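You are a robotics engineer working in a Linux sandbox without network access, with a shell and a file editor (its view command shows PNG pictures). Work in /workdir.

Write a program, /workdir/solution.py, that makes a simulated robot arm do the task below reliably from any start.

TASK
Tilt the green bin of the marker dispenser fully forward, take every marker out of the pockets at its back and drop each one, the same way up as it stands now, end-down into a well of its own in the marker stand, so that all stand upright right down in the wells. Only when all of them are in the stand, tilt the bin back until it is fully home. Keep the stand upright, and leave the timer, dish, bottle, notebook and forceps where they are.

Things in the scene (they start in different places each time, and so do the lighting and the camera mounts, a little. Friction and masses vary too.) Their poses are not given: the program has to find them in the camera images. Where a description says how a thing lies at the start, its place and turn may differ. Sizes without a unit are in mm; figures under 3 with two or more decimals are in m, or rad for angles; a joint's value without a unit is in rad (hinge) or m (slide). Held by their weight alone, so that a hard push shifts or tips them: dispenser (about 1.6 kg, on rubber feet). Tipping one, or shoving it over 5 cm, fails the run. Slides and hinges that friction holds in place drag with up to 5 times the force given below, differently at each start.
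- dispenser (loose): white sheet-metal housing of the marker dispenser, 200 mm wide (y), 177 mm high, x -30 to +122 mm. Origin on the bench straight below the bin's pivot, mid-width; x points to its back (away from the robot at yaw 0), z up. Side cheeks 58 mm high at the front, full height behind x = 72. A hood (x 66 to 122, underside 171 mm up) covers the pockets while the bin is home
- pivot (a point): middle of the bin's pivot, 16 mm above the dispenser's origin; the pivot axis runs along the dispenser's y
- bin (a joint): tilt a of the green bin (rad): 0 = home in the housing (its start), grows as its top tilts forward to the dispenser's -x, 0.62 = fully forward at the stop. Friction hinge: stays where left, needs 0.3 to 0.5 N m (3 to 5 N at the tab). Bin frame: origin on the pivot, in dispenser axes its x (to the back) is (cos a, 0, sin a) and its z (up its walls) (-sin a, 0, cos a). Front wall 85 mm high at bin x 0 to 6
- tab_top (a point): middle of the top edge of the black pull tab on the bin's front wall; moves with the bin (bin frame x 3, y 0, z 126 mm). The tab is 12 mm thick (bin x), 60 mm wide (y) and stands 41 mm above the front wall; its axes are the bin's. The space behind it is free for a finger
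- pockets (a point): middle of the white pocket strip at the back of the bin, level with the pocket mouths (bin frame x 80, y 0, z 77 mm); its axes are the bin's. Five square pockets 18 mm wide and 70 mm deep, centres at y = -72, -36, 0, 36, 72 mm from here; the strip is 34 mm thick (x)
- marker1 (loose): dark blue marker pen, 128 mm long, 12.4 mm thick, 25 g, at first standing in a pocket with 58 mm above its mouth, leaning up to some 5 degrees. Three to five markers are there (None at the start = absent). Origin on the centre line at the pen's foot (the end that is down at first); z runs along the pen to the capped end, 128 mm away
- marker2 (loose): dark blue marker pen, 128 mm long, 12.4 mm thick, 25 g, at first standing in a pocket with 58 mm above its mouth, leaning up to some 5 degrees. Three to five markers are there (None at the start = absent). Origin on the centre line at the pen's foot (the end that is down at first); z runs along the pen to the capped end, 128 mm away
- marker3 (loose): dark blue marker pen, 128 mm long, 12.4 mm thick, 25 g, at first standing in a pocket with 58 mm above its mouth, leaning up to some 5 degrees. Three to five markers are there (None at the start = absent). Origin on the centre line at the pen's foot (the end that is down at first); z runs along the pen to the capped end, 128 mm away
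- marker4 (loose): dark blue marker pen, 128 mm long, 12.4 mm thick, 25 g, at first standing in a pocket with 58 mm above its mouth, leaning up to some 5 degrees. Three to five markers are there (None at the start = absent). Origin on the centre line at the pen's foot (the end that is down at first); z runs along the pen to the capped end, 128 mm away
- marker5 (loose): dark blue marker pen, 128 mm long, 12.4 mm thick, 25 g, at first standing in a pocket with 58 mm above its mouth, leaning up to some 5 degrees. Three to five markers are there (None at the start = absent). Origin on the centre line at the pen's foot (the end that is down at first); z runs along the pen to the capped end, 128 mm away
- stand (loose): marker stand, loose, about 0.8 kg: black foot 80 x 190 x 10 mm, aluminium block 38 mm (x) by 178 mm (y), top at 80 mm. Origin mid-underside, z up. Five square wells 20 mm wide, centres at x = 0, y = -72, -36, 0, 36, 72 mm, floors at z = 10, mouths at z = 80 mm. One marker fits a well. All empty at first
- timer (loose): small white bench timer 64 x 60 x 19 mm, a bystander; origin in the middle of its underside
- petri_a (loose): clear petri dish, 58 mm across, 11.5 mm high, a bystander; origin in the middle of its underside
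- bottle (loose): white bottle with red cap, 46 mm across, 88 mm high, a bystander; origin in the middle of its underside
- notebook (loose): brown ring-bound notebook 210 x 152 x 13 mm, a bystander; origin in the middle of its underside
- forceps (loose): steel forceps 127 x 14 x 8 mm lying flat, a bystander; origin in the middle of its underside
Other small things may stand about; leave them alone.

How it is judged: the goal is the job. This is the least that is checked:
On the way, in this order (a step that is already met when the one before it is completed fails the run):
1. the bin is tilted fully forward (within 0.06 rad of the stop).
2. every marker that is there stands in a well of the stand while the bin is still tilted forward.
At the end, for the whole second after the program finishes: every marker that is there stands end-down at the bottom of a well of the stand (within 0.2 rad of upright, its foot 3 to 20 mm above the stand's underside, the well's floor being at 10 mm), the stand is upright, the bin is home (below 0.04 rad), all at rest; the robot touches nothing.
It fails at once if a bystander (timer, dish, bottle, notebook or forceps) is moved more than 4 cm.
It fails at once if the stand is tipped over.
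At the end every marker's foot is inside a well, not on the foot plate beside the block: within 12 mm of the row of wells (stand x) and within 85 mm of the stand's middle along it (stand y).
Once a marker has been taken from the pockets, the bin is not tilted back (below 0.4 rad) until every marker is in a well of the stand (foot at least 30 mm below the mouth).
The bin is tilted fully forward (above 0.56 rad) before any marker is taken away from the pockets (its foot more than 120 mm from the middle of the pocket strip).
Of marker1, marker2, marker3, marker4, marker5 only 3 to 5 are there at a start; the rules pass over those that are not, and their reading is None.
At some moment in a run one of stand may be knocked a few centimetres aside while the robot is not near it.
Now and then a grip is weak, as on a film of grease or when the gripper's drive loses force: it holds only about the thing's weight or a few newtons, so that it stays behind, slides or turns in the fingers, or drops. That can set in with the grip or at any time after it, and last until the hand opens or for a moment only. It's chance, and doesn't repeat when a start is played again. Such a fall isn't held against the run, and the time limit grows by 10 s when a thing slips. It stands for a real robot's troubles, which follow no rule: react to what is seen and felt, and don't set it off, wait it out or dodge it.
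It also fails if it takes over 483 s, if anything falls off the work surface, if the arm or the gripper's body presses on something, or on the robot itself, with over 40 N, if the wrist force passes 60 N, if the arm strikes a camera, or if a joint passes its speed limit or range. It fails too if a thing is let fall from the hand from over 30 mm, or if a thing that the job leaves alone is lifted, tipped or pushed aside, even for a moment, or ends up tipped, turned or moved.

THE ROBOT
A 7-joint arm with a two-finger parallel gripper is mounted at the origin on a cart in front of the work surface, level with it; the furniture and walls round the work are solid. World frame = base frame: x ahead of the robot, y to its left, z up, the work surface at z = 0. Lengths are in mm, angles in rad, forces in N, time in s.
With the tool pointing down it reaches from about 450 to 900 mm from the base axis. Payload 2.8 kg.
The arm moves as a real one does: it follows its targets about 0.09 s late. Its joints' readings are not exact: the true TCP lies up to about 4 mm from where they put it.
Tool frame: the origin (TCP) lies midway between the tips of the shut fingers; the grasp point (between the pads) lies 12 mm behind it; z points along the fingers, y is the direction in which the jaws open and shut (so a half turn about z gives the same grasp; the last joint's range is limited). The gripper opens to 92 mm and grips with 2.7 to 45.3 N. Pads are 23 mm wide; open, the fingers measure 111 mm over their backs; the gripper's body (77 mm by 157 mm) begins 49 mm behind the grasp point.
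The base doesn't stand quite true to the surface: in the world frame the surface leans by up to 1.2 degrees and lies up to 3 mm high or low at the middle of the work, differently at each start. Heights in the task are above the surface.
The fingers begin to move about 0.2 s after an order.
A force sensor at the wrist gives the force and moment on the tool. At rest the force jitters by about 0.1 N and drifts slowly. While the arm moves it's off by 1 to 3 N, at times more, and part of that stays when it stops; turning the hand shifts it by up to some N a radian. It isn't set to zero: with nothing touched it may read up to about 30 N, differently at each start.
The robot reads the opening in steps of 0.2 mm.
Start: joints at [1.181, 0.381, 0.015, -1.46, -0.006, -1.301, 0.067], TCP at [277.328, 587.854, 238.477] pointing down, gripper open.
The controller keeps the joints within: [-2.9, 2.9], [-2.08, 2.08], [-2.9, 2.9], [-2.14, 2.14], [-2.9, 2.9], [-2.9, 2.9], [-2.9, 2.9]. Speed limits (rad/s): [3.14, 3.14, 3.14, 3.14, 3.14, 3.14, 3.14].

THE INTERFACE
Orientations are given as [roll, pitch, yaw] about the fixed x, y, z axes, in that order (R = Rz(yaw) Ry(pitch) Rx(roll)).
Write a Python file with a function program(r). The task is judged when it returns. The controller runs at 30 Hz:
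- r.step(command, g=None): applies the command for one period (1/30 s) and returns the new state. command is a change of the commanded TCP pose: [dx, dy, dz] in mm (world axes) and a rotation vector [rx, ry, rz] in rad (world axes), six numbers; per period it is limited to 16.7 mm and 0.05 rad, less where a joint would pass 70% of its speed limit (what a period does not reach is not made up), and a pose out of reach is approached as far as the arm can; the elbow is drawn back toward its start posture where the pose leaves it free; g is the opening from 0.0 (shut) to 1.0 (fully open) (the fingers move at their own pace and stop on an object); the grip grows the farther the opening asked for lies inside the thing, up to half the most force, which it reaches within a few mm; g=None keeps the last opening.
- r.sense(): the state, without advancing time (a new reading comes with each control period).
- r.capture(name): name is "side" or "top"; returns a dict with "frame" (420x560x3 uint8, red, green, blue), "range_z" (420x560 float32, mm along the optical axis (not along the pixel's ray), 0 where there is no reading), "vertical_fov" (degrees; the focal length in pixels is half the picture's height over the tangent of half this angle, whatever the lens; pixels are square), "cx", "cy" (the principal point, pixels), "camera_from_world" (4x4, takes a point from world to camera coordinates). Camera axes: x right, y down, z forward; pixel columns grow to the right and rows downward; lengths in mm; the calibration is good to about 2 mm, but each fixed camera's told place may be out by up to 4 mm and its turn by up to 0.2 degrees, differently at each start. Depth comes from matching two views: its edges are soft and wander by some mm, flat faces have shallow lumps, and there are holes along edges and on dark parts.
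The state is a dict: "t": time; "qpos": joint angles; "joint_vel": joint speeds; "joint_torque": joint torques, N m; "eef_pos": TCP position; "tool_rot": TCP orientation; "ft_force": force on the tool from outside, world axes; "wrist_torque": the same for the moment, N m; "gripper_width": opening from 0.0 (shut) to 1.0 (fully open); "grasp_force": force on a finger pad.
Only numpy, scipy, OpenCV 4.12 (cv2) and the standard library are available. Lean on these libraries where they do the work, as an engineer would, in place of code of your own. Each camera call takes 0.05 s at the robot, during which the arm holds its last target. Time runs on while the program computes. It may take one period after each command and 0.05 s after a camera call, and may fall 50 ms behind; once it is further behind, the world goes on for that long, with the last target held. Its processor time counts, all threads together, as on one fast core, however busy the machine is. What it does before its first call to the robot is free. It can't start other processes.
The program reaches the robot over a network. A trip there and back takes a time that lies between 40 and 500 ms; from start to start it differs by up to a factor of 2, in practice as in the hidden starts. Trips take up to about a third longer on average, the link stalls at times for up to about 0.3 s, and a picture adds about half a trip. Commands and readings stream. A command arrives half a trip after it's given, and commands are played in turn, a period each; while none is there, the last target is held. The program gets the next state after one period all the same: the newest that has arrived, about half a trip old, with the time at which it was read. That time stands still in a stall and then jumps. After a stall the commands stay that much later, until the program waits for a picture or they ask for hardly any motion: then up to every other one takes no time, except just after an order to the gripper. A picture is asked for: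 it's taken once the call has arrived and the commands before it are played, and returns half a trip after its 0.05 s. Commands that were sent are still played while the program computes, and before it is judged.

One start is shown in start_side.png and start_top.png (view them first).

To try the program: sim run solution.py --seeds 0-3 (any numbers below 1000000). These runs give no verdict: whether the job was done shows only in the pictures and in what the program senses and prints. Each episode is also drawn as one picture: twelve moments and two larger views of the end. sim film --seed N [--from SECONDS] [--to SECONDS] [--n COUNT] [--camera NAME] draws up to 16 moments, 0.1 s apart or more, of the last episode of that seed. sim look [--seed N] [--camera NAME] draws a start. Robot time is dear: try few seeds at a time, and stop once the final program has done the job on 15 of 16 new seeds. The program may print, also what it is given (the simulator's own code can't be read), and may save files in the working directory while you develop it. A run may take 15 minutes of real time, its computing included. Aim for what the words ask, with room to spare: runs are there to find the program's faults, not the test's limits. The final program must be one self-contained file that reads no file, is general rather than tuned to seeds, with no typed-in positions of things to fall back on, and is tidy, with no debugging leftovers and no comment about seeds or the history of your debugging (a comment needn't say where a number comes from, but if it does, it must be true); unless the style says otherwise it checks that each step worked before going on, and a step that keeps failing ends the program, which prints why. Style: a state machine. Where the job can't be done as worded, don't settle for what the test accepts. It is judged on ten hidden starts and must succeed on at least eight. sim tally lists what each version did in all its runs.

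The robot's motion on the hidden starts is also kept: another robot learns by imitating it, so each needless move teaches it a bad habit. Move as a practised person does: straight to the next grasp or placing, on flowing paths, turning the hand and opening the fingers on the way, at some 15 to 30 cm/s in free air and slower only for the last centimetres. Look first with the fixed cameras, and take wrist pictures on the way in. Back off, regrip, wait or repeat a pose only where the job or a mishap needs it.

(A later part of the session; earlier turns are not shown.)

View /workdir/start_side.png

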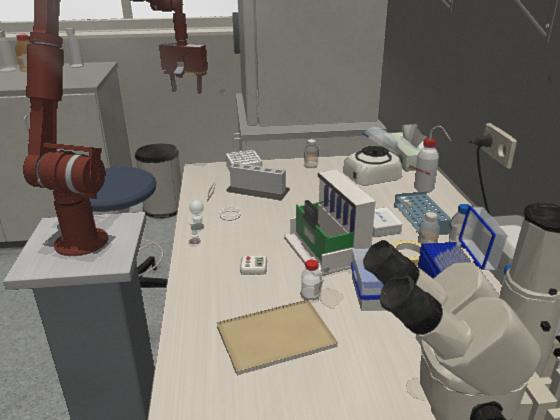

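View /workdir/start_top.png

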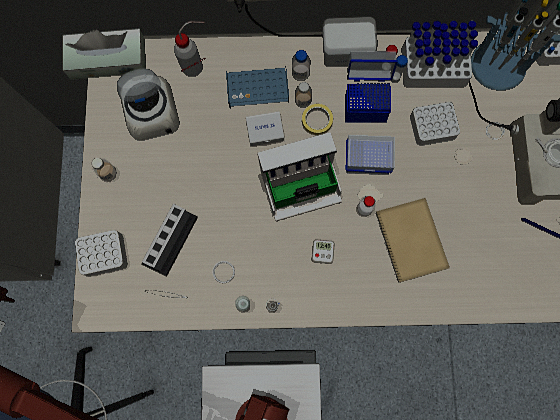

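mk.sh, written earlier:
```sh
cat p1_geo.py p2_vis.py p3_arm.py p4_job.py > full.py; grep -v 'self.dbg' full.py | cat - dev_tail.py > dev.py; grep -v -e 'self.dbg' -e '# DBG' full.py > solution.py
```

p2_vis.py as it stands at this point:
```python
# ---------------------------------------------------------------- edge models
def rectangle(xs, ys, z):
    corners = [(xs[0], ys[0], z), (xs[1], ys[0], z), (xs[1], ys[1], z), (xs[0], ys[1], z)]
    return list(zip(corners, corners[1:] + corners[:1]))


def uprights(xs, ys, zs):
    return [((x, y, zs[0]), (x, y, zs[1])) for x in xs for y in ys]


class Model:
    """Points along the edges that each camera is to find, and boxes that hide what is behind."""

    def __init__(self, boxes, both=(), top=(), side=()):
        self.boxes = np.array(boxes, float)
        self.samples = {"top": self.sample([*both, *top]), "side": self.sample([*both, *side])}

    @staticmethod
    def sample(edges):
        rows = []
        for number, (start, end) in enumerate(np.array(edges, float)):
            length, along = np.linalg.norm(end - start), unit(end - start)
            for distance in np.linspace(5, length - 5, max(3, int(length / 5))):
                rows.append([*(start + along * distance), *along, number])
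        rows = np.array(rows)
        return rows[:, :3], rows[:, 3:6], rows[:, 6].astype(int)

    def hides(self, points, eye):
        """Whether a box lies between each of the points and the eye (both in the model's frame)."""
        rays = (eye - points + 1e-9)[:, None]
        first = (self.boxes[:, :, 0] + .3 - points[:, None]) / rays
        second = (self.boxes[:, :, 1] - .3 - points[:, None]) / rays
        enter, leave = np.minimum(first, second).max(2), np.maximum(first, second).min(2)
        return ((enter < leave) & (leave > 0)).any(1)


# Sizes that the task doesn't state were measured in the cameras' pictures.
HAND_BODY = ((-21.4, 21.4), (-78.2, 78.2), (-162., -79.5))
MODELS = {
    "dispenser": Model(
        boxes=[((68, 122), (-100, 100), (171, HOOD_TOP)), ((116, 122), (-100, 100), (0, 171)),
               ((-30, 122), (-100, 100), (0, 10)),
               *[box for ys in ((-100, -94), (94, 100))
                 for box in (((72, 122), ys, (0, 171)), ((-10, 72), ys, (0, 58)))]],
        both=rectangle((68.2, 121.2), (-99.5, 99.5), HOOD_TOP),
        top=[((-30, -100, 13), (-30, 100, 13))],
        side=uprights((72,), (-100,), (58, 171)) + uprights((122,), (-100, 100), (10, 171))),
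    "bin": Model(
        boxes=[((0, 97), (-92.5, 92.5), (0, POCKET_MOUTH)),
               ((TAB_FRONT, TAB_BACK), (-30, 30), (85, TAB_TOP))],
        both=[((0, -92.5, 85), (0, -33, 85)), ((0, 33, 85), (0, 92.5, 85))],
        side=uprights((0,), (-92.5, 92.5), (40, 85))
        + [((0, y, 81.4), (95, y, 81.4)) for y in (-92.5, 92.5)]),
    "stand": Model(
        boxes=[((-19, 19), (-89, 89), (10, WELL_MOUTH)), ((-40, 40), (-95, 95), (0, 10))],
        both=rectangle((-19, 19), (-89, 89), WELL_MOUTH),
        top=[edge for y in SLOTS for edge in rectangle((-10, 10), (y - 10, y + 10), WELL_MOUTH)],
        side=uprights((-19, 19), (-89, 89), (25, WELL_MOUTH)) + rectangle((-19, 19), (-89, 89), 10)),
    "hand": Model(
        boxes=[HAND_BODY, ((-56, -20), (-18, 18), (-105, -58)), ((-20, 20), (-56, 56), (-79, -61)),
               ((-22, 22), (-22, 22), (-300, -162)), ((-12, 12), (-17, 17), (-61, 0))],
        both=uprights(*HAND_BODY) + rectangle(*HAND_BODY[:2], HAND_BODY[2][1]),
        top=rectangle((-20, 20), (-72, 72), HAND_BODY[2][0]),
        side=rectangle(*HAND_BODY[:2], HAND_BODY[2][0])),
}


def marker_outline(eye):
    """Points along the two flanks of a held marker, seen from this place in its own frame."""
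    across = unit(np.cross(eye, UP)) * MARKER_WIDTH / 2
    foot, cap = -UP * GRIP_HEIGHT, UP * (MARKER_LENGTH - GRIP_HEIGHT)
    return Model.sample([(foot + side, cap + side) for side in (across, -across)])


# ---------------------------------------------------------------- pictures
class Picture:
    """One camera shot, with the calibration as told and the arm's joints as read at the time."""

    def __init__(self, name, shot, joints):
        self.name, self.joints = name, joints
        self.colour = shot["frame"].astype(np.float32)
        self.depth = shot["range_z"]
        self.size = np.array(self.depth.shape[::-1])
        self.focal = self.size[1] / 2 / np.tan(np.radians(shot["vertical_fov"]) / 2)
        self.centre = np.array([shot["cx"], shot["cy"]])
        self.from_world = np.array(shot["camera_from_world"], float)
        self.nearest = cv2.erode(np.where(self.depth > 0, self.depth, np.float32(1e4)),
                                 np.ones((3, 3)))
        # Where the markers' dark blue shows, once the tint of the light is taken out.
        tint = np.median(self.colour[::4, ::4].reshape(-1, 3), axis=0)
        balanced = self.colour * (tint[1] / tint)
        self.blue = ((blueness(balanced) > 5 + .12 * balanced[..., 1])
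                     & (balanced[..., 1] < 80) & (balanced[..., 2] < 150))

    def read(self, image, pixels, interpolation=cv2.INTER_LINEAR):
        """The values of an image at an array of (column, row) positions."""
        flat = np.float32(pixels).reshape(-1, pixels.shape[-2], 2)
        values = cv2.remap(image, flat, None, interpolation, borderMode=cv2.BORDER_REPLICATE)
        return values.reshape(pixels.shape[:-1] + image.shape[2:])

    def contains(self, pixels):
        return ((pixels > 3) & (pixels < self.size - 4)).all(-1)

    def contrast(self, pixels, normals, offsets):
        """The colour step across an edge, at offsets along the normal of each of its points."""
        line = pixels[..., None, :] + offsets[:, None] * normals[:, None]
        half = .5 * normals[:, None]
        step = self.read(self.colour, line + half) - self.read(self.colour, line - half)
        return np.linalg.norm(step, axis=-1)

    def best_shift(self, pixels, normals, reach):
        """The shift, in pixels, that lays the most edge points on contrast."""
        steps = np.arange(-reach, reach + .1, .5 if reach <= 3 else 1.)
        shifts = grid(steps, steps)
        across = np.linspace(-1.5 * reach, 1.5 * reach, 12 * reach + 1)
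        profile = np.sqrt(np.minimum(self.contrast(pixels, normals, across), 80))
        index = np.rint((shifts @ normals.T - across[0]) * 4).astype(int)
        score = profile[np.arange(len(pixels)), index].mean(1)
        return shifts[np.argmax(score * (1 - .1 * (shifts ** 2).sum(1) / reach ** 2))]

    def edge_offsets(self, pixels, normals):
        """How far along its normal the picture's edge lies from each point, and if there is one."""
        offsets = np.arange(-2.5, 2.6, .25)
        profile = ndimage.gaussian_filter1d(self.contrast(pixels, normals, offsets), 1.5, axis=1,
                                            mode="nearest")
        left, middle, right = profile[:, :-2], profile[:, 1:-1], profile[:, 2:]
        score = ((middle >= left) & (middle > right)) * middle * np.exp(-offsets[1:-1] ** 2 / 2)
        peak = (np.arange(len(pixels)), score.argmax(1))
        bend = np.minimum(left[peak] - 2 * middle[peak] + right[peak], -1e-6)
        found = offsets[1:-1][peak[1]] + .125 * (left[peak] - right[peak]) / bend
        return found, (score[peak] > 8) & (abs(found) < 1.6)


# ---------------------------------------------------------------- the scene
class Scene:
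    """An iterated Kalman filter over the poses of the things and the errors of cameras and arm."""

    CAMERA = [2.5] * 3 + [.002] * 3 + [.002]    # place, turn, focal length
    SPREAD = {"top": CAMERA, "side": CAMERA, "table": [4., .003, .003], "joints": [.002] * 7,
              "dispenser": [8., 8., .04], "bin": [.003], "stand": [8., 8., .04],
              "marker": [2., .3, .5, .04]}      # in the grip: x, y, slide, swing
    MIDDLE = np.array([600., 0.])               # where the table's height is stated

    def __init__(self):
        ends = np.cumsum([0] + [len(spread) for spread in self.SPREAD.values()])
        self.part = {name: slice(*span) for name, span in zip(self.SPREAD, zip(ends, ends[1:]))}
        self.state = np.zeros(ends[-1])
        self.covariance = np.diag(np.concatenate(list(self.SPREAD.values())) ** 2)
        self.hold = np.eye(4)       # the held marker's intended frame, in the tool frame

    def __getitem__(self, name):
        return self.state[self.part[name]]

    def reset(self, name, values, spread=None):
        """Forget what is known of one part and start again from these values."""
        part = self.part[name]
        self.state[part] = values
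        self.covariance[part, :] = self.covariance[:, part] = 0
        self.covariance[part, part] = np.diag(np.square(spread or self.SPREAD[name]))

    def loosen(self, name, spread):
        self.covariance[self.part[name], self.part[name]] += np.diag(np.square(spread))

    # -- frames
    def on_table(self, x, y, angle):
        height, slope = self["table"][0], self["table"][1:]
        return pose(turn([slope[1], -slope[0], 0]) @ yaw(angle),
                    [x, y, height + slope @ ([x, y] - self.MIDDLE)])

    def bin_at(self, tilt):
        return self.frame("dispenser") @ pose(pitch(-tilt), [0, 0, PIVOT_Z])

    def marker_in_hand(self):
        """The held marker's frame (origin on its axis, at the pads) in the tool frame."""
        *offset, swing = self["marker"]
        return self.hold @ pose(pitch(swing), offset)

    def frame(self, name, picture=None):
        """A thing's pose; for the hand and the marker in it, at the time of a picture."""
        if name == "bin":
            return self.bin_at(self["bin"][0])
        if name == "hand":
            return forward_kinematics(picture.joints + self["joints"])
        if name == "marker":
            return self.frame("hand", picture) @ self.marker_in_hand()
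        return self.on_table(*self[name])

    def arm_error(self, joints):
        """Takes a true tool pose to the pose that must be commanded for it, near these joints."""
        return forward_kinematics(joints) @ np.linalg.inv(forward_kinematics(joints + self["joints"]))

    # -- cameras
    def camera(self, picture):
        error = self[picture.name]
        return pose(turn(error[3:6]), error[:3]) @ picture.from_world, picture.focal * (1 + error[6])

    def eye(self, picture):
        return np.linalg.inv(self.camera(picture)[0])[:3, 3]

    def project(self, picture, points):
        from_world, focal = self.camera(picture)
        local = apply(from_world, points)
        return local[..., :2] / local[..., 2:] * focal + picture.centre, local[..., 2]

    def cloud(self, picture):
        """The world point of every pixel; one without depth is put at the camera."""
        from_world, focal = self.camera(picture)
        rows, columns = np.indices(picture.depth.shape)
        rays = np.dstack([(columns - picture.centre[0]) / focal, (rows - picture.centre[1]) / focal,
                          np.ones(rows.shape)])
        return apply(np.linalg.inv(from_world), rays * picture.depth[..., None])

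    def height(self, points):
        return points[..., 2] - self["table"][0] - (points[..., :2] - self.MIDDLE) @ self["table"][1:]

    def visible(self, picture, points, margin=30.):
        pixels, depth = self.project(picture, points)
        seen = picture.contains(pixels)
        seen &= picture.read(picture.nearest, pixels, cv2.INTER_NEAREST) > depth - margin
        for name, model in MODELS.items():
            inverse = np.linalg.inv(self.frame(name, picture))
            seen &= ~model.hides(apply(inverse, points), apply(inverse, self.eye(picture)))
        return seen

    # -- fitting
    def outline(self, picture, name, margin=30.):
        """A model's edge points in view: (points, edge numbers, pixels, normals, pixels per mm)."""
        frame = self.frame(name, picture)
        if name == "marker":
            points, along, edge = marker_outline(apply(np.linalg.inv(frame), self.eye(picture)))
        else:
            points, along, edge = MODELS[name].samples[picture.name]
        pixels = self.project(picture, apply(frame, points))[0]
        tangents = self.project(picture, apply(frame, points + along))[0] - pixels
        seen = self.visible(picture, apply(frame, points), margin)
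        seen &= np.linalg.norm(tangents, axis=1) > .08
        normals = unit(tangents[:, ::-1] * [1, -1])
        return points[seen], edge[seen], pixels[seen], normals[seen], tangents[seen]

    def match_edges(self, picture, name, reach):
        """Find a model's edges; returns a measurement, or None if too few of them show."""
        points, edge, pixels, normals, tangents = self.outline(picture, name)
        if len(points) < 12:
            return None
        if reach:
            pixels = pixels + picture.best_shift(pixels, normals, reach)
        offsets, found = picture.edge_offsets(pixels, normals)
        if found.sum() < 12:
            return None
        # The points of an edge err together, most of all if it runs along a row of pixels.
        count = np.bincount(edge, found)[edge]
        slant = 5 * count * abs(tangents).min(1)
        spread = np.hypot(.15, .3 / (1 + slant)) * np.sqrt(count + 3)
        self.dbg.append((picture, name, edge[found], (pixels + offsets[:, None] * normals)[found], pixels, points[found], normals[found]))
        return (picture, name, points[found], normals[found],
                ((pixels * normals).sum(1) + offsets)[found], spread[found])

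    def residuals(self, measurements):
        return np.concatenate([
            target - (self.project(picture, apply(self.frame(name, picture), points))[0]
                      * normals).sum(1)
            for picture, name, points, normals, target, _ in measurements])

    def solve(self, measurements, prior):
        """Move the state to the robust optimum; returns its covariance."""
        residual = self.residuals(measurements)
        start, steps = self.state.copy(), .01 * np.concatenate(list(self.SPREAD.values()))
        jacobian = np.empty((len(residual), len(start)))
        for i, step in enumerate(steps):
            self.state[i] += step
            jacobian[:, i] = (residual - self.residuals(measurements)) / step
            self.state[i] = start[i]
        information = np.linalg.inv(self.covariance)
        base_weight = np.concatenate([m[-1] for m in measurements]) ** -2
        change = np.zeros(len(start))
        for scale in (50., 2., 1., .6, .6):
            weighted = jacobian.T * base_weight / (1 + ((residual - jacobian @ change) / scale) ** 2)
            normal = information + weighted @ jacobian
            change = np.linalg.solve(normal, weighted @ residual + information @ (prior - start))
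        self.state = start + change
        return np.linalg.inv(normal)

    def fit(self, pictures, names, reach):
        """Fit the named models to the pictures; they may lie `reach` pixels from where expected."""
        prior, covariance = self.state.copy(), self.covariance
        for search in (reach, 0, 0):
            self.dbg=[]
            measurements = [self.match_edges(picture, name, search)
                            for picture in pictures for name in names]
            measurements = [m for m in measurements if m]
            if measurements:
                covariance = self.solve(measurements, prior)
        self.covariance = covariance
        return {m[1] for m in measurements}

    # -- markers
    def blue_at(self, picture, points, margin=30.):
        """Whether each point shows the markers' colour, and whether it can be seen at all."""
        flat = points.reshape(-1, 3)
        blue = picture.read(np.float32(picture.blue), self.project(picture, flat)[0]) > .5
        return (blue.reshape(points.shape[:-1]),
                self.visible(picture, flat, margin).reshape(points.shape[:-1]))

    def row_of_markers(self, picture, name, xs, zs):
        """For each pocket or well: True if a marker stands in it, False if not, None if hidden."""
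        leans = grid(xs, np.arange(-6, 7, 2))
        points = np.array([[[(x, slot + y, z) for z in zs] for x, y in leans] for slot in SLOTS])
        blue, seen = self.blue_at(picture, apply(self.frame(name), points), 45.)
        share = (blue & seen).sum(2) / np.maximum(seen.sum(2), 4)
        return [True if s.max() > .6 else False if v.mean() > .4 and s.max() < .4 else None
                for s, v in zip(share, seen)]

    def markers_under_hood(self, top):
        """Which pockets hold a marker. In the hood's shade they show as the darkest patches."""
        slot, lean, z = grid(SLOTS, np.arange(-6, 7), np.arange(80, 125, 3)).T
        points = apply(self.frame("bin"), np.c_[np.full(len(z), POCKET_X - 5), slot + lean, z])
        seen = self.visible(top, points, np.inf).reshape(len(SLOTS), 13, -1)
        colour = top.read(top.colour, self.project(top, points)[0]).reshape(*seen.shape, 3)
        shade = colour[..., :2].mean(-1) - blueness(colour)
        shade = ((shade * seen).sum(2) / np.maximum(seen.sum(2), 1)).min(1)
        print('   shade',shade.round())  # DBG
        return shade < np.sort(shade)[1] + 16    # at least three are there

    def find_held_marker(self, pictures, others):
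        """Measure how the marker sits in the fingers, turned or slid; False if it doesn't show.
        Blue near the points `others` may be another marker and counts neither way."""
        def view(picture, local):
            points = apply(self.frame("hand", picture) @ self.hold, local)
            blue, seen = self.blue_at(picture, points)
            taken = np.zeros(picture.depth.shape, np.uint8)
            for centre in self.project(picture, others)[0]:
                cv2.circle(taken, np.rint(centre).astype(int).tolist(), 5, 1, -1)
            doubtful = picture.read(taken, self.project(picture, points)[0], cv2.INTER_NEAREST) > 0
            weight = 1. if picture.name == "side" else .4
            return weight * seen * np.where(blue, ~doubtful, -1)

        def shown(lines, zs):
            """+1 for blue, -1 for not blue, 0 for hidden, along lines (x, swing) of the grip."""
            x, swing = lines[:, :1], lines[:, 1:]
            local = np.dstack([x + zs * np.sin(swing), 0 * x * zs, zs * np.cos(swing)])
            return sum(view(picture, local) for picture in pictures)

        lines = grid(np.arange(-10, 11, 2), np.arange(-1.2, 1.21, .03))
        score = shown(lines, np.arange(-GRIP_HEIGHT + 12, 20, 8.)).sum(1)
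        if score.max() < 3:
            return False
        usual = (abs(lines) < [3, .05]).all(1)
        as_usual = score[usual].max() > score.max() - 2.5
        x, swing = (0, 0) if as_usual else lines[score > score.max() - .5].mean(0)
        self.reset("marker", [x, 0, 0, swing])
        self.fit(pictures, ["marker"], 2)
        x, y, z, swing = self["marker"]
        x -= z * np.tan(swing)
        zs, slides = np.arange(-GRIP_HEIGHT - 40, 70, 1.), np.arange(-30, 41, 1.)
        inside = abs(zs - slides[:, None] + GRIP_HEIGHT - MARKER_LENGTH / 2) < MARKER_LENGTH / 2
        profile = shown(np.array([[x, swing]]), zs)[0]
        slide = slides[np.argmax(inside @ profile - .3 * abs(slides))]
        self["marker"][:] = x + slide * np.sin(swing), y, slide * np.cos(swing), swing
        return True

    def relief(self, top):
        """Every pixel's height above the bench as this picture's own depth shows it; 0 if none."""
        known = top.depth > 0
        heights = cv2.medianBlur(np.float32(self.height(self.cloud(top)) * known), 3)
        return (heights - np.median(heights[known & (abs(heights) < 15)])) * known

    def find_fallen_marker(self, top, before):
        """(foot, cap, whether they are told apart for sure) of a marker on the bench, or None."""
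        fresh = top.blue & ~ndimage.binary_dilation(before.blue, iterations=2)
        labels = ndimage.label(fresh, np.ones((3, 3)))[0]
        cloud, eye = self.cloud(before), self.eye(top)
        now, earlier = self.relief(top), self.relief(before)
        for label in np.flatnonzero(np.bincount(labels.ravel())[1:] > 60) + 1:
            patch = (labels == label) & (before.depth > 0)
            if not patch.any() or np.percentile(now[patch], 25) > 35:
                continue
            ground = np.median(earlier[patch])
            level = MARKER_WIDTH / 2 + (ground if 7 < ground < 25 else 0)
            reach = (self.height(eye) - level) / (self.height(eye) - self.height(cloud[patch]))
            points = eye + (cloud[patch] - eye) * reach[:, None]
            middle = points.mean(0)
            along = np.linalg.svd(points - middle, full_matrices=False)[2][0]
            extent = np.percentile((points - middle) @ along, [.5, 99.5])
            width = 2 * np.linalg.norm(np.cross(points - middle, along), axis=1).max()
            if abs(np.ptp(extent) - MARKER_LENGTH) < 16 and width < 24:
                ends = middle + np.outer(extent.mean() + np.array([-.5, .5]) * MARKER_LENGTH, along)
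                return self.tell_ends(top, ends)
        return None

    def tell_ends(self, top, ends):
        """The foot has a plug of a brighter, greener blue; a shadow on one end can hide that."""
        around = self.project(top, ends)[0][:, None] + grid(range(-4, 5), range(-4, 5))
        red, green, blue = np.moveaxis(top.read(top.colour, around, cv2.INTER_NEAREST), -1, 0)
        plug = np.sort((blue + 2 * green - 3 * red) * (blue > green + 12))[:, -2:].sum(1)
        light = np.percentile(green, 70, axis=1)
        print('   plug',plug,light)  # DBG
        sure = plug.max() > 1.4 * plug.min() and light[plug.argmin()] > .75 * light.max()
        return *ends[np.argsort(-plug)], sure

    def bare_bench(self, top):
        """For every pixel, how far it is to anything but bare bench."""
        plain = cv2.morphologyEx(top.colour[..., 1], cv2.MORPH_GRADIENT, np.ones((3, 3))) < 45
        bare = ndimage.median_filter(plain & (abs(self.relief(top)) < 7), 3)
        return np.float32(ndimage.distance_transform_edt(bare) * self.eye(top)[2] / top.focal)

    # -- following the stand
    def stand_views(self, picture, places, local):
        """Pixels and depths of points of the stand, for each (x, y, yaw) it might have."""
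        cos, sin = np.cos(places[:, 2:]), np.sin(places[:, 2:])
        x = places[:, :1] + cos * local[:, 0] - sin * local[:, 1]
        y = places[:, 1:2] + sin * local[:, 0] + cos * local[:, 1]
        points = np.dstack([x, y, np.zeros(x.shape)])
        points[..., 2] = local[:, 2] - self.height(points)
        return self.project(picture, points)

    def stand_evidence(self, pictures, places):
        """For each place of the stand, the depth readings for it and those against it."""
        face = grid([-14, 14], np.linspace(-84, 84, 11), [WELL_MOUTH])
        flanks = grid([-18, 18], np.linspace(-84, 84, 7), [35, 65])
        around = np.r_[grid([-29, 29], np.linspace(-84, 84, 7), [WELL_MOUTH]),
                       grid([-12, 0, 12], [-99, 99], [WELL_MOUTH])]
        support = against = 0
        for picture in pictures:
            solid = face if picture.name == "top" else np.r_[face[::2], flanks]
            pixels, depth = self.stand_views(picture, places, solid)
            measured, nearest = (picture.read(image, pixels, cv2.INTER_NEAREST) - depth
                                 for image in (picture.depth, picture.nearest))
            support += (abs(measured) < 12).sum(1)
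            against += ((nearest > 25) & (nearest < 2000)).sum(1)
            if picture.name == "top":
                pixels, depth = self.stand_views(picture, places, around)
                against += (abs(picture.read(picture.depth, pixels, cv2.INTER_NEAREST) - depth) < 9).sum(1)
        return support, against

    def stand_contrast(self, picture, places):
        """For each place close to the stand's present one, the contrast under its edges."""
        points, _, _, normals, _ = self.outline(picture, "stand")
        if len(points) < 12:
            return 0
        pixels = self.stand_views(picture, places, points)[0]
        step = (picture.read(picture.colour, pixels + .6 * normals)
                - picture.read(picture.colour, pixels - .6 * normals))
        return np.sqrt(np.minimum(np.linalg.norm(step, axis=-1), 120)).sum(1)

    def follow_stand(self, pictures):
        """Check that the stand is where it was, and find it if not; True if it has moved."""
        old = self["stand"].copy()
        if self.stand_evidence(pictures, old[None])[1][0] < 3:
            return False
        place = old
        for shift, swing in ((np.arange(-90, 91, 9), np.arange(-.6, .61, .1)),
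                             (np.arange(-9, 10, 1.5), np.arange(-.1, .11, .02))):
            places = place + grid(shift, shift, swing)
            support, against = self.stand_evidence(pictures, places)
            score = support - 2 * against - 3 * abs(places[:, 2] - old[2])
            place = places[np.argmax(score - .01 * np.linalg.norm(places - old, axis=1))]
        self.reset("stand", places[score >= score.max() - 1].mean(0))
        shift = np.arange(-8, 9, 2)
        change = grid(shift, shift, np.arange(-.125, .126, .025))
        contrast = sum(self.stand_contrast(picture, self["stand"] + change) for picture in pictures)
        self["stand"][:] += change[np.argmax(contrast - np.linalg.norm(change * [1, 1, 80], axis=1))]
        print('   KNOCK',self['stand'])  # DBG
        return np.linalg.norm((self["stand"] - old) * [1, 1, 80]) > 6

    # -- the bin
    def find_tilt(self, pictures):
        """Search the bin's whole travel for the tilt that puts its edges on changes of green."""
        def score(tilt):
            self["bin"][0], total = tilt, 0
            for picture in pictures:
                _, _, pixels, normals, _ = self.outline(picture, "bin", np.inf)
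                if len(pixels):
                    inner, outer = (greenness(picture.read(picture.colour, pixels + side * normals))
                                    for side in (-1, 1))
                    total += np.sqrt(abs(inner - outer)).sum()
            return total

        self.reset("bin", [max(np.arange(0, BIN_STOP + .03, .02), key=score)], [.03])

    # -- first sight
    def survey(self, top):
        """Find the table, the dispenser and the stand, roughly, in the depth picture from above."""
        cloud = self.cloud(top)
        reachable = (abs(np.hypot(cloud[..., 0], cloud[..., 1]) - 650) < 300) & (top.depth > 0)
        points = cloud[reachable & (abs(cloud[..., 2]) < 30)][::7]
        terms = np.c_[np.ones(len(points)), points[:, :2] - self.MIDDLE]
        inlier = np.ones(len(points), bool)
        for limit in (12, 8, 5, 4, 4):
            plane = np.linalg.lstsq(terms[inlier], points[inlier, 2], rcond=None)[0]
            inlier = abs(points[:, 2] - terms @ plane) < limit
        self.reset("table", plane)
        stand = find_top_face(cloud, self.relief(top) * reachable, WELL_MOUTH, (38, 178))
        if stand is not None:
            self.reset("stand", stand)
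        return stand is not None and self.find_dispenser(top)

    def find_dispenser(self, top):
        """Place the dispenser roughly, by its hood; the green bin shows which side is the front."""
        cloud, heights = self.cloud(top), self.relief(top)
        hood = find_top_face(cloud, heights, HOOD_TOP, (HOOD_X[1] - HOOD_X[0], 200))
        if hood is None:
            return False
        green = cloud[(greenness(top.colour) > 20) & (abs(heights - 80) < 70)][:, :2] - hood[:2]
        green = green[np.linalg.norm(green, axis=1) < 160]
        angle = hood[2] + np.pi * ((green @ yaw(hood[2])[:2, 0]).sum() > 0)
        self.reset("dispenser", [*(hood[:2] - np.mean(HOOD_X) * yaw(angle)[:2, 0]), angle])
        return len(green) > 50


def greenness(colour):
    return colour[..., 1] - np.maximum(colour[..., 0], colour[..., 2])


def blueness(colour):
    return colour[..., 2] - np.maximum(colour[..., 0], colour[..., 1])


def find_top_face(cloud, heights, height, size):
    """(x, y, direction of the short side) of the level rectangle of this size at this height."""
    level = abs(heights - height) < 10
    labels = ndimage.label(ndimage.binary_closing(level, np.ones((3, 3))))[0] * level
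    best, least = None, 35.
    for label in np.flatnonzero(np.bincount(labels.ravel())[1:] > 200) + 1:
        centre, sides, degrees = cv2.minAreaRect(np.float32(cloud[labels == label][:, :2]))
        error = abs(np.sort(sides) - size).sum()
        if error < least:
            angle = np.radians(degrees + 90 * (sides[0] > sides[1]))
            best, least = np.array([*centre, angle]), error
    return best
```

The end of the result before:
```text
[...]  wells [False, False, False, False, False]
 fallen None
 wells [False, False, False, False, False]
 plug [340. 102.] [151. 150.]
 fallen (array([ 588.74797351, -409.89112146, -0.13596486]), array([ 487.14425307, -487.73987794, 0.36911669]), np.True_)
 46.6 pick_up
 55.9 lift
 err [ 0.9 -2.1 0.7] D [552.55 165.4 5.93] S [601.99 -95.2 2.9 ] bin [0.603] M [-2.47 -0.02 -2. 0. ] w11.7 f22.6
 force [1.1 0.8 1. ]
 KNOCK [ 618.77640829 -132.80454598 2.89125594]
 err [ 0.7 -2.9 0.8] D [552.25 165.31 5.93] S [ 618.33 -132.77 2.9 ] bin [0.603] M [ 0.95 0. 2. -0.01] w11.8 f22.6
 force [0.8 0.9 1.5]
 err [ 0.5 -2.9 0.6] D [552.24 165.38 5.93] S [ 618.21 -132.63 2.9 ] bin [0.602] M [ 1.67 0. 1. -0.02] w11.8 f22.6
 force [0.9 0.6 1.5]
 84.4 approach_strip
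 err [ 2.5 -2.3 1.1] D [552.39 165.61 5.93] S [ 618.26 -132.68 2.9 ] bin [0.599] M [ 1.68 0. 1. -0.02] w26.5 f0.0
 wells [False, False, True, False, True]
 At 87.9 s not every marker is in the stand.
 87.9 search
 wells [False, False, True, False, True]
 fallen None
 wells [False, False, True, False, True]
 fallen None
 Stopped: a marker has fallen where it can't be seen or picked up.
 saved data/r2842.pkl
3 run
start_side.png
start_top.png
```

```bash
cd /workdir && sim tally | tail -3; sim film --seed 13 --from 56 --to 66 --n 12
```

```text
version 15, dev.py: 3 runs, on seeds 11-13; peak wrist force 41 N, highest fall 1 mm, largest shift of a thing to be left alone 0 mm
version 16, devi.py: 3 runs, on seeds 9,11,13; peak wrist force 41 N, highest fall 143 mm, largest shift of a thing to be left alone 0 mm
The program as it stands hasn't run.
picture: /workdir/pics/part_4_13.png
```

View /workdir/pics/part_4_13.png

```bash
cd /workdir && cat lg.py sh.py rp.py dev_tail.py; ls -t pics | head -5
```

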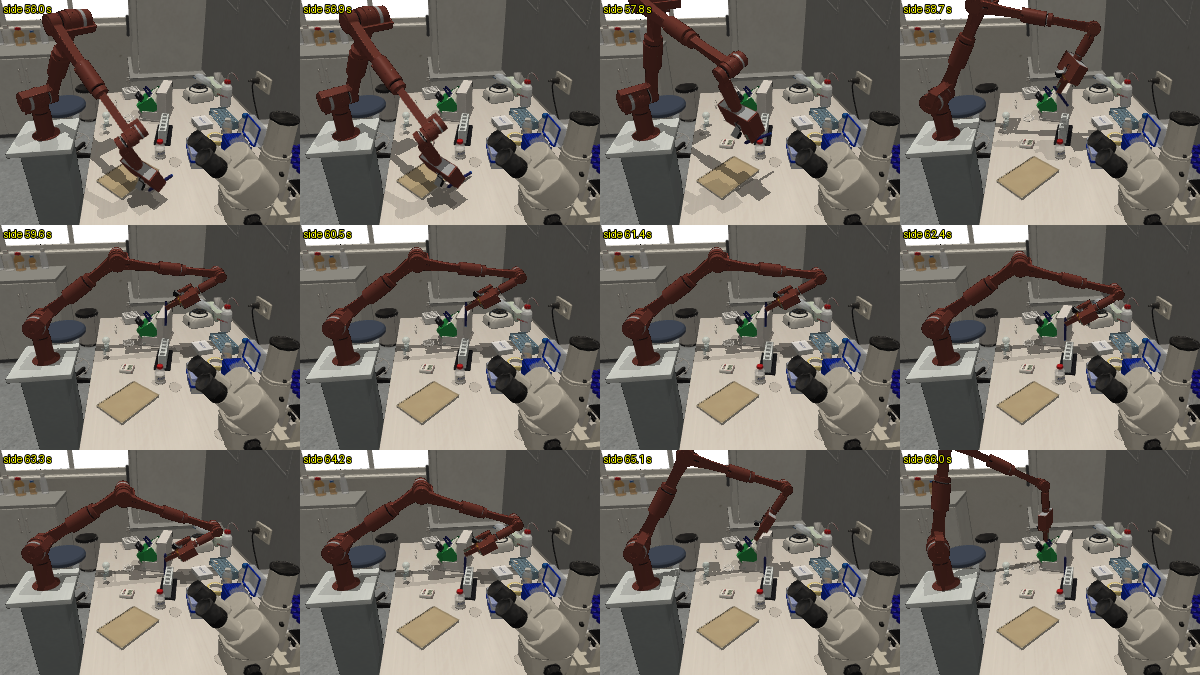

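```text
import sys,pickle,numpy as np
np.set_printoptions(precision=2,suppress=True,linewidth=200)
rec=pickle.load(open(f'data/r{sys.argv[1]}.pkl','rb'));a,b,k=float(sys.argv[2]),float(sys.argv[3]),int(sys.argv[4])
L=rec['log'];p=L[0][0]['eef_pos']+np.cumsum([l[1][:3] for l in L],0);f0=L[0][0]['ft_force']
for i in range(0,len(L),k):
    s=L[i][0]
    if a<=s['t']<=b: print('%.2f'%s['t'],p[i].round(1),s['eef_pos'].round(1),(s['ft_force']-f0).round(1),'g%.1f w%.1f f%.1f'%(L[i][2]*92,s['gripper_width']*92,s['grasp_force']),s['qpos'][3].round(2))
import sys;from lib import *
rec=pickle.load(open(f'data/r{sys.argv[1]}.pkl','rb'));h=int(sys.argv[2]);k=int(sys.argv[3]);ims=[]
for i in map(int,sys.argv[4:]):
    n,c,s,_=rec['pics'][i];u,v=proj(c,s['eef_pos']-[0,0,20]).astype(int)
    im=up(cv2.copyMakeBorder(c['frame'][...,::-1],h,h,h,h,0)[v:v+2*h,u:u+2*h],k).copy();cv2.putText(im,'%d %.1f'%(i,s['t']),(5,20),0,.7,(0,255,255),2);ims.append(im)
w=max(1,1800//(2*h*k));w=min(w,len(ims))
while len(ims)%w: ims.append(ims[0]*0)
cv2.imwrite('pics/a.png',np.vstack([np.hstack(ims[i:i+w]) for i in range(0,len(ims),w)]))
# offline: rebuild pictures from a record
from full import *
import pickle,sys
from lib import up
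np.set_printoptions(precision=2,suppress=True,linewidth=220)
def pics(f):
    rec=pickle.load(open(f'data/r{f}.pkl','rb'));return [Picture(n,c,s['qpos']) for n,c,s,i in rec['pics']],rec


_program = program
INJECT = None
def program(r):
    import pickle, os, sys
    rec={'pics':[],'log':[]}
    st={'n':0,'left':0,'done':0}
    class W:
        def sense(s): return r.sense()
        def step(s,c,g=None):
            if INJECT:
                f=sys._getframe(1);names=[]
                while f: names.append(f.f_code.co_name);job=f.f_locals.get('self') if type(f.f_locals.get('self')).__name__=='Job' else locals().get('job');f=f.f_back
                g=INJECT(names,job,st,g)
            x=r.step(c,g);rec['log'].append((dict(x),np.array(c),g));return x
        def capture(s,n):
            c=r.capture(n);rec['pics'].append((n,c,dict(r.sense()),len(rec['log'])));return c
    W.rec=rec
    try: _program(W())
    finally:
        nm='data/r%d.pkl'%os.getpid();pickle.dump(rec,open(nm,'wb'));print('saved',nm)
part_4_13.png
film_41_13.png
film_41_11.png
film_41_9.png
film_38_13.png
```

View /workdir/pics/film_41_13.png

```bash
cd /workdir && python3 lg.py 2842 60 66 4; python3 -c "
import pickle
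r=pickle.load(open('data/r2842.pkl','rb'))
print([(i,p[0],round(p[2]['t'],1)) for i,p in enumerate(r['pics'])])"
```

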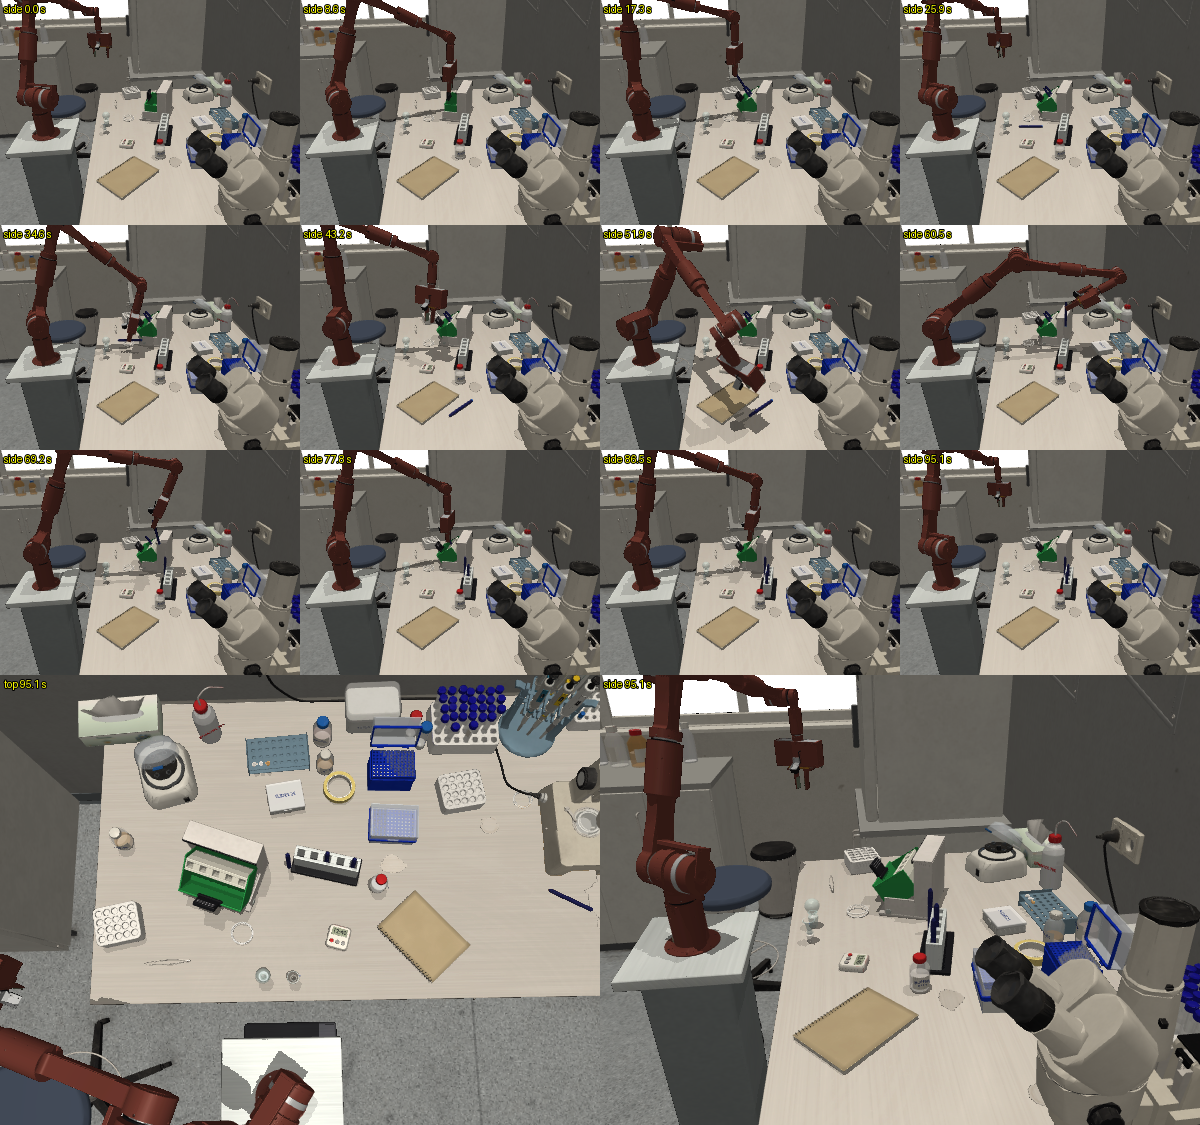

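```text
60.86 [619.9 -21.7 251. ] [622.9 -24.  252.5] [ 1.3  0.3 -0.5] g6.2 w11.7 f22.6 -0.78
61.01 [618.8 -21.7 242.6] [622.9 -24.  252.5] [ 1.4  0.2 -0.6] g6.2 w11.7 f22.6 -0.78
61.14 [617.7 -21.6 223.9] [622.9 -24.  252.5] [ 1.5  0.4 -0.6] g6.2 w11.7 f22.6 -0.78
61.27 [617.3 -21.4 200.7] [623.  -24.  252.3] [ 1.3  0.1 -0.3] g6.2 w11.7 f22.6 -0.78
61.40 [617.1 -21.3 183.3] [622.6 -24.  249.8] [1.4 0.9 0.1] g6.2 w11.7 f22.6 -0.78
61.53 [617.  -21.2 177.2] [621.5 -24.  240.1] [ 1.2 -0.4 -0.5] g6.2 w11.7 f22.6 -0.8
61.67 [616.9 -21.2 174.7] [620.7 -23.9 224.3] [ 1.6 -0.3  0.6] g6.2 w11.7 f22.6 -0.82
61.78 [616.9 -21.2 172.3] [620.2 -23.6 204.1] [ 1.9 -0.2 -0.3] g6.2 w11.7 f22.6 -0.84
61.93 [616.9 -21.2 169.9] [619.7 -23.5 183.6] [ 1.6  0.5 -1. ] g6.2 w11.7 f22.6 -0.86
62.08 [616.8 -21.2 166.3] [619.8 -23.5 177.1] [ 1.4  0.3 -0.6] g6.2 w11.7 f22.6 -0.86
62.20 [616.7 -21.1 157.9] [619.9 -23.5 175.2] [ 1.8  0.3 -0.1] g6.2 w11.7 f22.6 -0.86
62.33 [616.5 -21.  146.2] [619.8 -23.4 172.8] [ 1.5  0.3 -0.4] g6.2 w11.7 f22.6 -0.86
62.44 [616.4 -20.9 134.2] [619.8 -23.4 170.7] [ 1.3  0.3 -0.7] g6.2 w11.7 f22.6 -0.87
62.59 [616.2 -20.8 122.2] [619.8 -23.4 166.8] [ 1.5  0.6 -0.4] g6.2 w11.7 f22.6 -0.87
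62.74 [616.1 -20.7 112.1] [619.6 -23.3 157.4] [ 1.  -0.3 -0.7] g6.2 w11.7 f22.6 -0.88
62.86 [616.  -20.7 108.1] [619.4 -23.2 147.1] [ 1.9  0.7 -0.4] g6.2 w11.7 f22.6 -0.88
63.00 [616.  -20.7 107.9] [619.2 -23.1 134.3] [ 1.6  0.2 -0.2] g26.5 w11.7 f22.6 -0.89
63.13 [616.  -20.7 107.9] [619.1 -23.  122.4] [ 1.1 -0.5 -0.4] g26.5 w11.7 f22.6 -0.89
63.27 [616.  -20.7 107.9] [618.8 -22.9 111.9] [ 1.   0.2 -1.3] g26.5 w11.7 f22.6 -0.9
63.39 [616.  -20.7 108.9] [618.8 -22.9 108.4] [ 1.5  0.3 -0.9] g26.5 w11.7 f22.6 -0.9
63.52 [615.8 -20.7 120.4] [618.9 -22.9 108.1] [ 1.6  0.3 -0.7] g26.5 w11.7 f22.6 -0.9
63.67 [615.4 -20.8 144.5] [618.9 -22.9 108. ] [ 1.4 -0.1 -0.7] g26.5 w18.8 f0.0 -0.9
63.80 [614.9 -20.7 170.9] [618.9 -22.9 107.9] [ 1.8  0.2 -0.3] g26.5 w25.9 f0.0 -0.9
63.93 [611.6 -14.8 190. ] [618.8 -22.9 107.9] [ 1.7  0.6 -0.7] g26.5 w26.5 f0.0 -0.9
64.07 [602.9   2.1 195.2] [617.7 -23.2 117.7] [ 1.2  0.1 -1.5] g26.5 w26.5 f0.0 -0.9
64.20 [592.4  22.9 195.6] [617.3 -23.1 142.4] [1.5 0.8 0.1] g26.5 w26.5 f0.0 -0.89
64.33 [581.9  43.8 195.9] [617.4 -23.  169.8] [ 2.1 -0.1 -0.2] g26.5 w26.5 f0.0 -0.88
64.37 [571.3  64.6 196.2] [617.3 -22.6 175.6] [ 1.2  0.3 -0.1] g26.5 w26.5 f0.0 -0.88
64.37 [560.8  85.5 196.6] [617.3 -22.6 175.6] [ 1.2  0.3 -0.1] g26.5 w26.5 f0.0 -0.88
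64.73 [550.3 106.3 196.9] [597.9  16.9 200.5] [ 0.1 -0.2  1.6] g26.5 w26.5 f0.0 -1.1
64.85 [540.6 125.4 195.5] [596.5  21.1 199.3] [1.6 0.2 1.4] g26.5 w26.5 f0.0 -1.12
64.98 [535.7 135.  185. ] [589.4  25.1 194.2] [ 2.4 -1.1 -0.2] g26.5 w26.5 f0.0 -1.2
65.13 [535.1 136.1 169.9] [578.   55.  196.7] [ 2.5 -0.5  0.1] g26.5 w26.5 f0.0 -1.33
65.28 [535.1 136.1 159.1] [566.7  78.7 197.6] [ 1.6 -0.2  0.3] g26.5 w26.5 f0.0 -1.45
65.39 [535.  136.2 149.7] [557.5  97.  198.1] [ 1.   0.5 -0.6] g26.5 w26.5 f0.0 -1.55
65.51 [535.  136.2 141. ] [548.4 115.1 198.4] [0.8 0.2 0.7] g26.5 w26.5 f0.0 -1.65
65.67 [535.  136.2 136.3] [538.9 132.3 190.5] [1.4 0.1 0.9] g26.5 w26.5 f0.0 -1.74
65.81 [535.  136.2 135.7] [537.1 134.2 176.5] [0.6 0.5 0.5] g26.5 w26.5 f0.0 -1.77
65.94 [535.  136.2 135.7] [538.  133.6 163.7] [0.7 0.  0.3] g6.2 w26.5 f0.0 -1.79
[(0, 'side', 0.5), (1, 'top', 1.1), (2, 'side', 4.4), (3, 'top', 5.1), (4, 'side', 13.0), (5, 'top', 13.6), (6, 'top', 15.8), (7, 'side', 18.7), (8, 'top', 19.3), (9, 'top', 20.9), (10, 'top', 25.3), (11, 'side', 29.7), (12, 'top', 30.3), (13, 'top', 32.8), (14, 'top', 41.0), (15, 'top', 46.6), (16, 'side', 52.7), (17, 'top', 53.4), (18, 'top', 55.9), (19, 'side', 59.9), (20, 'top', 60.5), (21, 'top', 67.0), (22, 'side', 70.2), (23, 'top', 70.9), (24, 'top', 77.3), (25, 'side', 81.0), (26, 'top', 81.7), (27, 'side', 87.2), (28, 'top', 87.9), (29, 'top', 89.7), (30, 'top', 93.4)]
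```

```bash
cd /workdir && sim film --seed 13 --from 60.2 --to 62.4 --n 12 --camera top
```

```text
picture: /workdir/pics/part_5_13.png
```

View /workdir/pics/part_5_13.png

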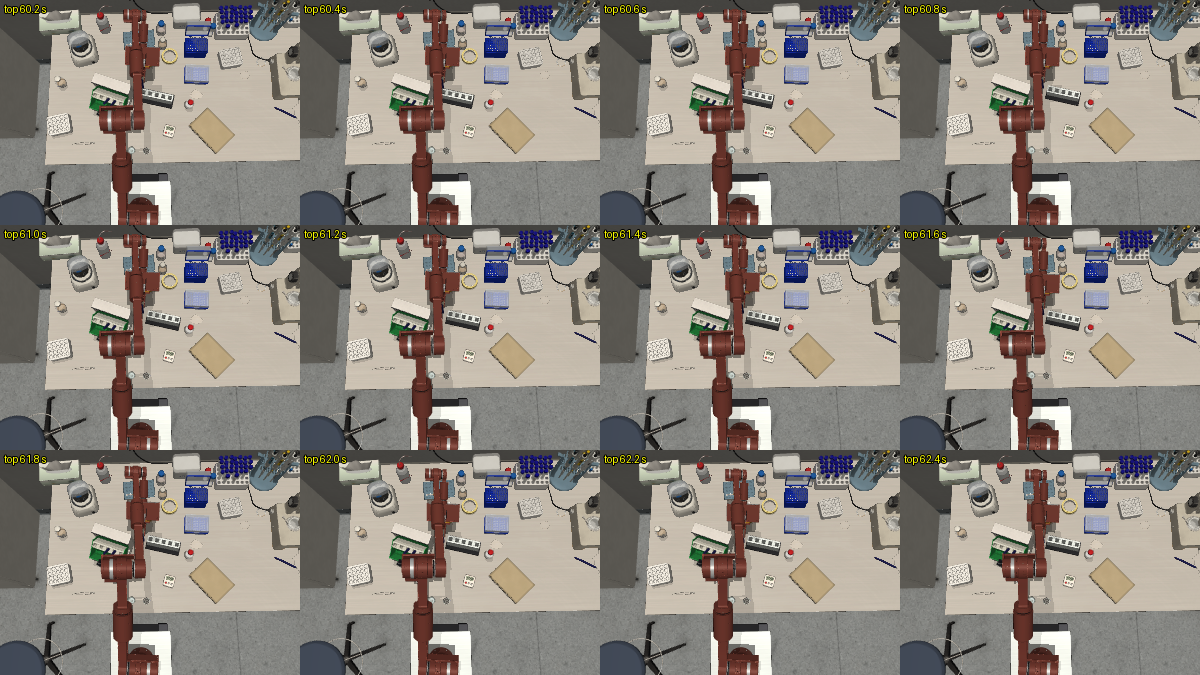

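```bash
cd /workdir && ls -t data/*.pkl | head -30 | tr '\n' ' '; cat > t15.py <<'E'
from rp import *
import glob,os,io,contextlib
fs=sorted(glob.glob('data/r*.pkl'),key=os.path.getmtime)[-22:]
rng=np.random.default_rng(0)
for f in fs:
    P,rec=pics(f[6:-4])
    if len(P)<8: continue
    sc=Scene();sc.survey(P[1]);sc.fit(P[:2],['dispenser','stand'],5);out=[]
    for i in range(4,len(P)-1):
        s=rec['pics'][i][2]
        if P[i].name=='side' and 10<s['gripper_width']*92<14:
            with contextlib.redirect_stdout(io.StringIO()): sc.follow_stand(P[i:i+2])
            sc.loosen('stand',[1,1,.007]);sc.fit(P[i:i+2],['stand'],3)
            a=np.arange(24)*np.pi/12;pl=sc['stand']+np.c_[30*np.cos(a),30*np.sin(a),0*a]
            r=[]
            for p in P[i:i+2]:
                s0,a0=sc.stand_evidence([p],sc['stand'][None]);s1,a1=sc.stand_evidence([p],pl)
                r.append('%d/%d:%d(%d)'%(s0[0],a0[0],(a1<3).sum(),s1[a1<3].max(initial=0)))
            out.append(' '.join(r))
    print(f,' | '.join(out))
E
python3 t15.py
```

```text
data/r2843.pkl data/r2841.pkl data/r2842.pkl data/r2770.pkl data/r2771.pkl data/r2772.pkl data/r2608.pkl data/r2607.pkl data/r2590.pkl data/r2458.pkl data/r2397.pkl data/r2400.pkl data/r2398.pkl data/r2166.pkl data/r2167.pkl data/r2078.pkl data/r2076.pkl data/r2033.pkl data/r1883.pkl data/r1875.pkl data/r1844.pkl data/r1843.pkl data/r1839.pkl data/r1842.pkl data/r1708.pkl data/r1706.pkl data/r1614.pkl data/r1615.pkl data/r1509.pkl data/r1504.pkl data/r1843.pkl 21/1:0(0) 12/0:3(11) | 22/0:0(0) 18/0:3(15) | 21/1:0(0) 17/0:1(16) | 25/0:0(0) 17/0:0(0)
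data/r1844.pkl 6/0:3(18) 8/0:9(4) | 4/0:3(15) 6/0:9(4) | 4/0:3(15) 7/0:7(4) | 2/0:3(13) 4/0:2(5)
data/r1875.pkl 14/0:2(11) 6/0:0(0) | 15/0:1(11) 8/0:2(8) | 16/0:4(13) 7/0:0(0)
data/r1883.pkl 17/1:1(22) 9/0:0(0) | 15/0:2(19) 15/0:3(12) | 14/0:1(20) 20/0:0(0)
data/r2033.pkl 17/0:1(22) 11/0:0(0) | 17/0:2(23) 10/0:0(0) | 18/0:2(22) 9/0:0(0) | 15/0:2(23) 10/0:0(0)
data/r2076.pkl 
data/r2078.pkl 
data/r2167.pkl 8/1:1(9) 4/0:4(1) | 9/0:2(9) 4/0:5(1) | 8/0:3(6) 4/0:4(2) | 7/1:1(4) 4/0:3(0) | 7/1:1(6) 8/0:1(2)
data/r2166.pkl 14/0:2(22) 13/0:6(5) | 17/0:1(21) 14/0:3(11) | 13/0:3(20) 19/0:0(0)
data/r2398.pkl 
data/r2400.pkl 9/0:1(8) 10/0:0(0) | 7/1:1(5) 11/0:0(0) | 5/1:1(5) 15/0:1(6)
data/r2397.pkl 19/0:2(23) 6/0:7(2) | 16/0:1(24) 5/0:5(1) | 16/0:1(23) 6/1:7(3) | 13/0:2(21) 6/0:8(2) | 15/0:2(23) 5/0:8(2) | 15/0:2(21) 7/0:7(2)
data/r2458.pkl 19/0:0(0) 1/0:14(2) | 20/0:1(7) 4/0:13(3) | 19/0:0(0) 8/0:9(9)
data/r2590.pkl 
data/r2607.pkl 
data/r2608.pkl 
data/r2772.pkl 15/0:2(15) 17/0:2(14) | 16/0:2(14) 9/0:0(0) | 16/0:2(15) 9/1:0(0)
data/r2771.pkl 21/0:1(18) 8/0:0(0) | 17/1:2(16) 8/0:0(0) | 16/0:2(12) 10/0:2(9) | 14/0:2(9) 12/0:2(12) | 11/0:2(10) 16/0:1(14)
data/r2770.pkl 15/0:2(16) 11/0:0(0) | 19/0:0(0) 10/0:0(0) | 14/1:1(14) 9/1:2(10) | 18/0:2(19) 11/1:2(12) | 10/0:1(14) 17/0:0(0)
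data/r2842.pkl 10/0:0(0) 18/0:2(16) | 12/0:1(12) 11/0:0(0) | 13/0:0(0) 12/0:0(0)
data/r2841.pkl 18/0:1(18) 15/0:0(0) | 18/0:1(15) 8/0:0(0) | 18/0:1(16) 10/0:2(9) | 14/0:2(14) 14/0:2(9) | 17/0:2(17) 19/0:2(16)
data/r2843.pkl 22/0:0(0) 15/0:3(12) | 23/0:0(0) 7/0:1(2) | 20/0:0(0) 12/0:3(8) | 21/0:0(0) 9/0:2(4)
```

```bash
cd /workdir && python3 - <<'E'
s=open('p2_vis.py').read()
s=s.replace("""        flanks = grid([-18, 18], np.linspace(-84, 84, 7), [35, 65])
""","""        flanks = np.r_[grid([-18, 18], np.linspace(-84, 84, 7), [35, 65]),
                       grid([-10, 0, 10], [-88, 88], [45, 60, 75])]
""")
open('p2_vis.py','w').write(s)
E
sh mk.sh; sed -i 's/30\*np/35*np/g' t15.py; python3 t15.py
```

```text
data/r1843.pkl 34/1:0(0) 12/0:0(0) | 34/0:0(0) 18/0:2(14) | 32/1:0(0) 17/0:2(15) | 35/0:0(0) 17/0:0(0)
data/r1844.pkl 13/0:1(8) 8/0:10(4) | 10/0:1(5) 6/0:10(4) | 11/0:0(0) 7/0:3(1) | 8/0:0(0) 4/0:1(3)
data/r1875.pkl 21/0:0(0) 6/0:0(0) | 27/0:0(0) 8/0:0(0) | 26/0:0(0) 7/0:0(0)
data/r1883.pkl 28/1:0(0) 9/0:0(0) | 27/0:0(0) 15/0:2(12) | 26/0:0(0) 20/0:0(0)
data/r2033.pkl 29/0:0(0) 11/0:0(0) | 26/0:0(0) 10/0:0(0) | 29/0:0(0) 9/0:0(0) | 25/0:0(0) 10/0:0(0)
data/r2076.pkl 
data/r2078.pkl 
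data/r2167.pkl 13/1:1(13) 4/0:3(0) | 15/0:0(0) 4/0:3(0) | 13/0:1(12) 4/0:4(1) | 12/1:1(5) 4/0:2(0) | 10/1:0(0) 8/0:0(0)
data/r2166.pkl 25/0:0(0) 13/0:3(4) | 26/0:0(0) 14/0:1(11) | 25/0:0(0) 19/0:0(0)
data/r2398.pkl 
data/r2400.pkl 14/0:1(12) 10/0:0(0) | 12/1:1(9) 11/0:0(0) | 8/1:0(0) 15/0:0(0)
data/r2397.pkl 30/0:0(0) 6/0:4(1) | 27/0:0(0) 5/0:4(2) | 27/0:0(0) 6/1:4(0) | 24/0:0(0) 6/0:3(1) | 26/0:0(0) 5/0:5(0) | 26/0:0(0) 7/0:5(2)
data/r2458.pkl 31/0:0(0) 1/0:15(2) | 31/0:0(0) 4/0:11(2) | 29/0:0(0) 8/0:6(4)
data/r2590.pkl 
data/r2607.pkl 
data/r2608.pkl 
data/r2772.pkl 27/0:1(16) 17/0:2(14) | 26/0:0(0) 9/0:0(0) | 26/0:0(0) 9/1:0(0)
data/r2771.pkl 31/0:0(0) 8/0:0(0) | 29/1:0(0) 8/0:0(0) | 26/0:0(0) 10/0:2(7) | 19/0:0(0) 12/0:2(10) | 20/0:0(0) 16/0:2(13)
data/r2770.pkl 25/0:0(0) 11/0:0(0) | 31/0:0(0) 10/0:0(0) | 23/1:0(0) 9/1:1(10) | 28/0:0(0) 11/1:2(11) | 19/0:0(0) 17/0:0(0)
data/r2842.pkl 21/0:0(0) 18/0:2(15) | 24/0:0(0) 11/0:0(0) | 23/0:0(0) 12/0:0(0)
data/r2841.pkl 28/0:0(0) 15/0:0(0) | 27/0:0(0) 8/0:0(0) | 28/0:0(0) 10/0:2(7) | 22/0:0(0) 14/0:2(10) | 26/0:0(0) 19/0:2(13)
data/r2843.pkl 33/0:0(0) 15/0:2(11) | 35/0:0(0) 7/0:0(0) | 33/0:0(0) 12/0:2(6) | 32/0:0(0) 9/0:1(2)
```

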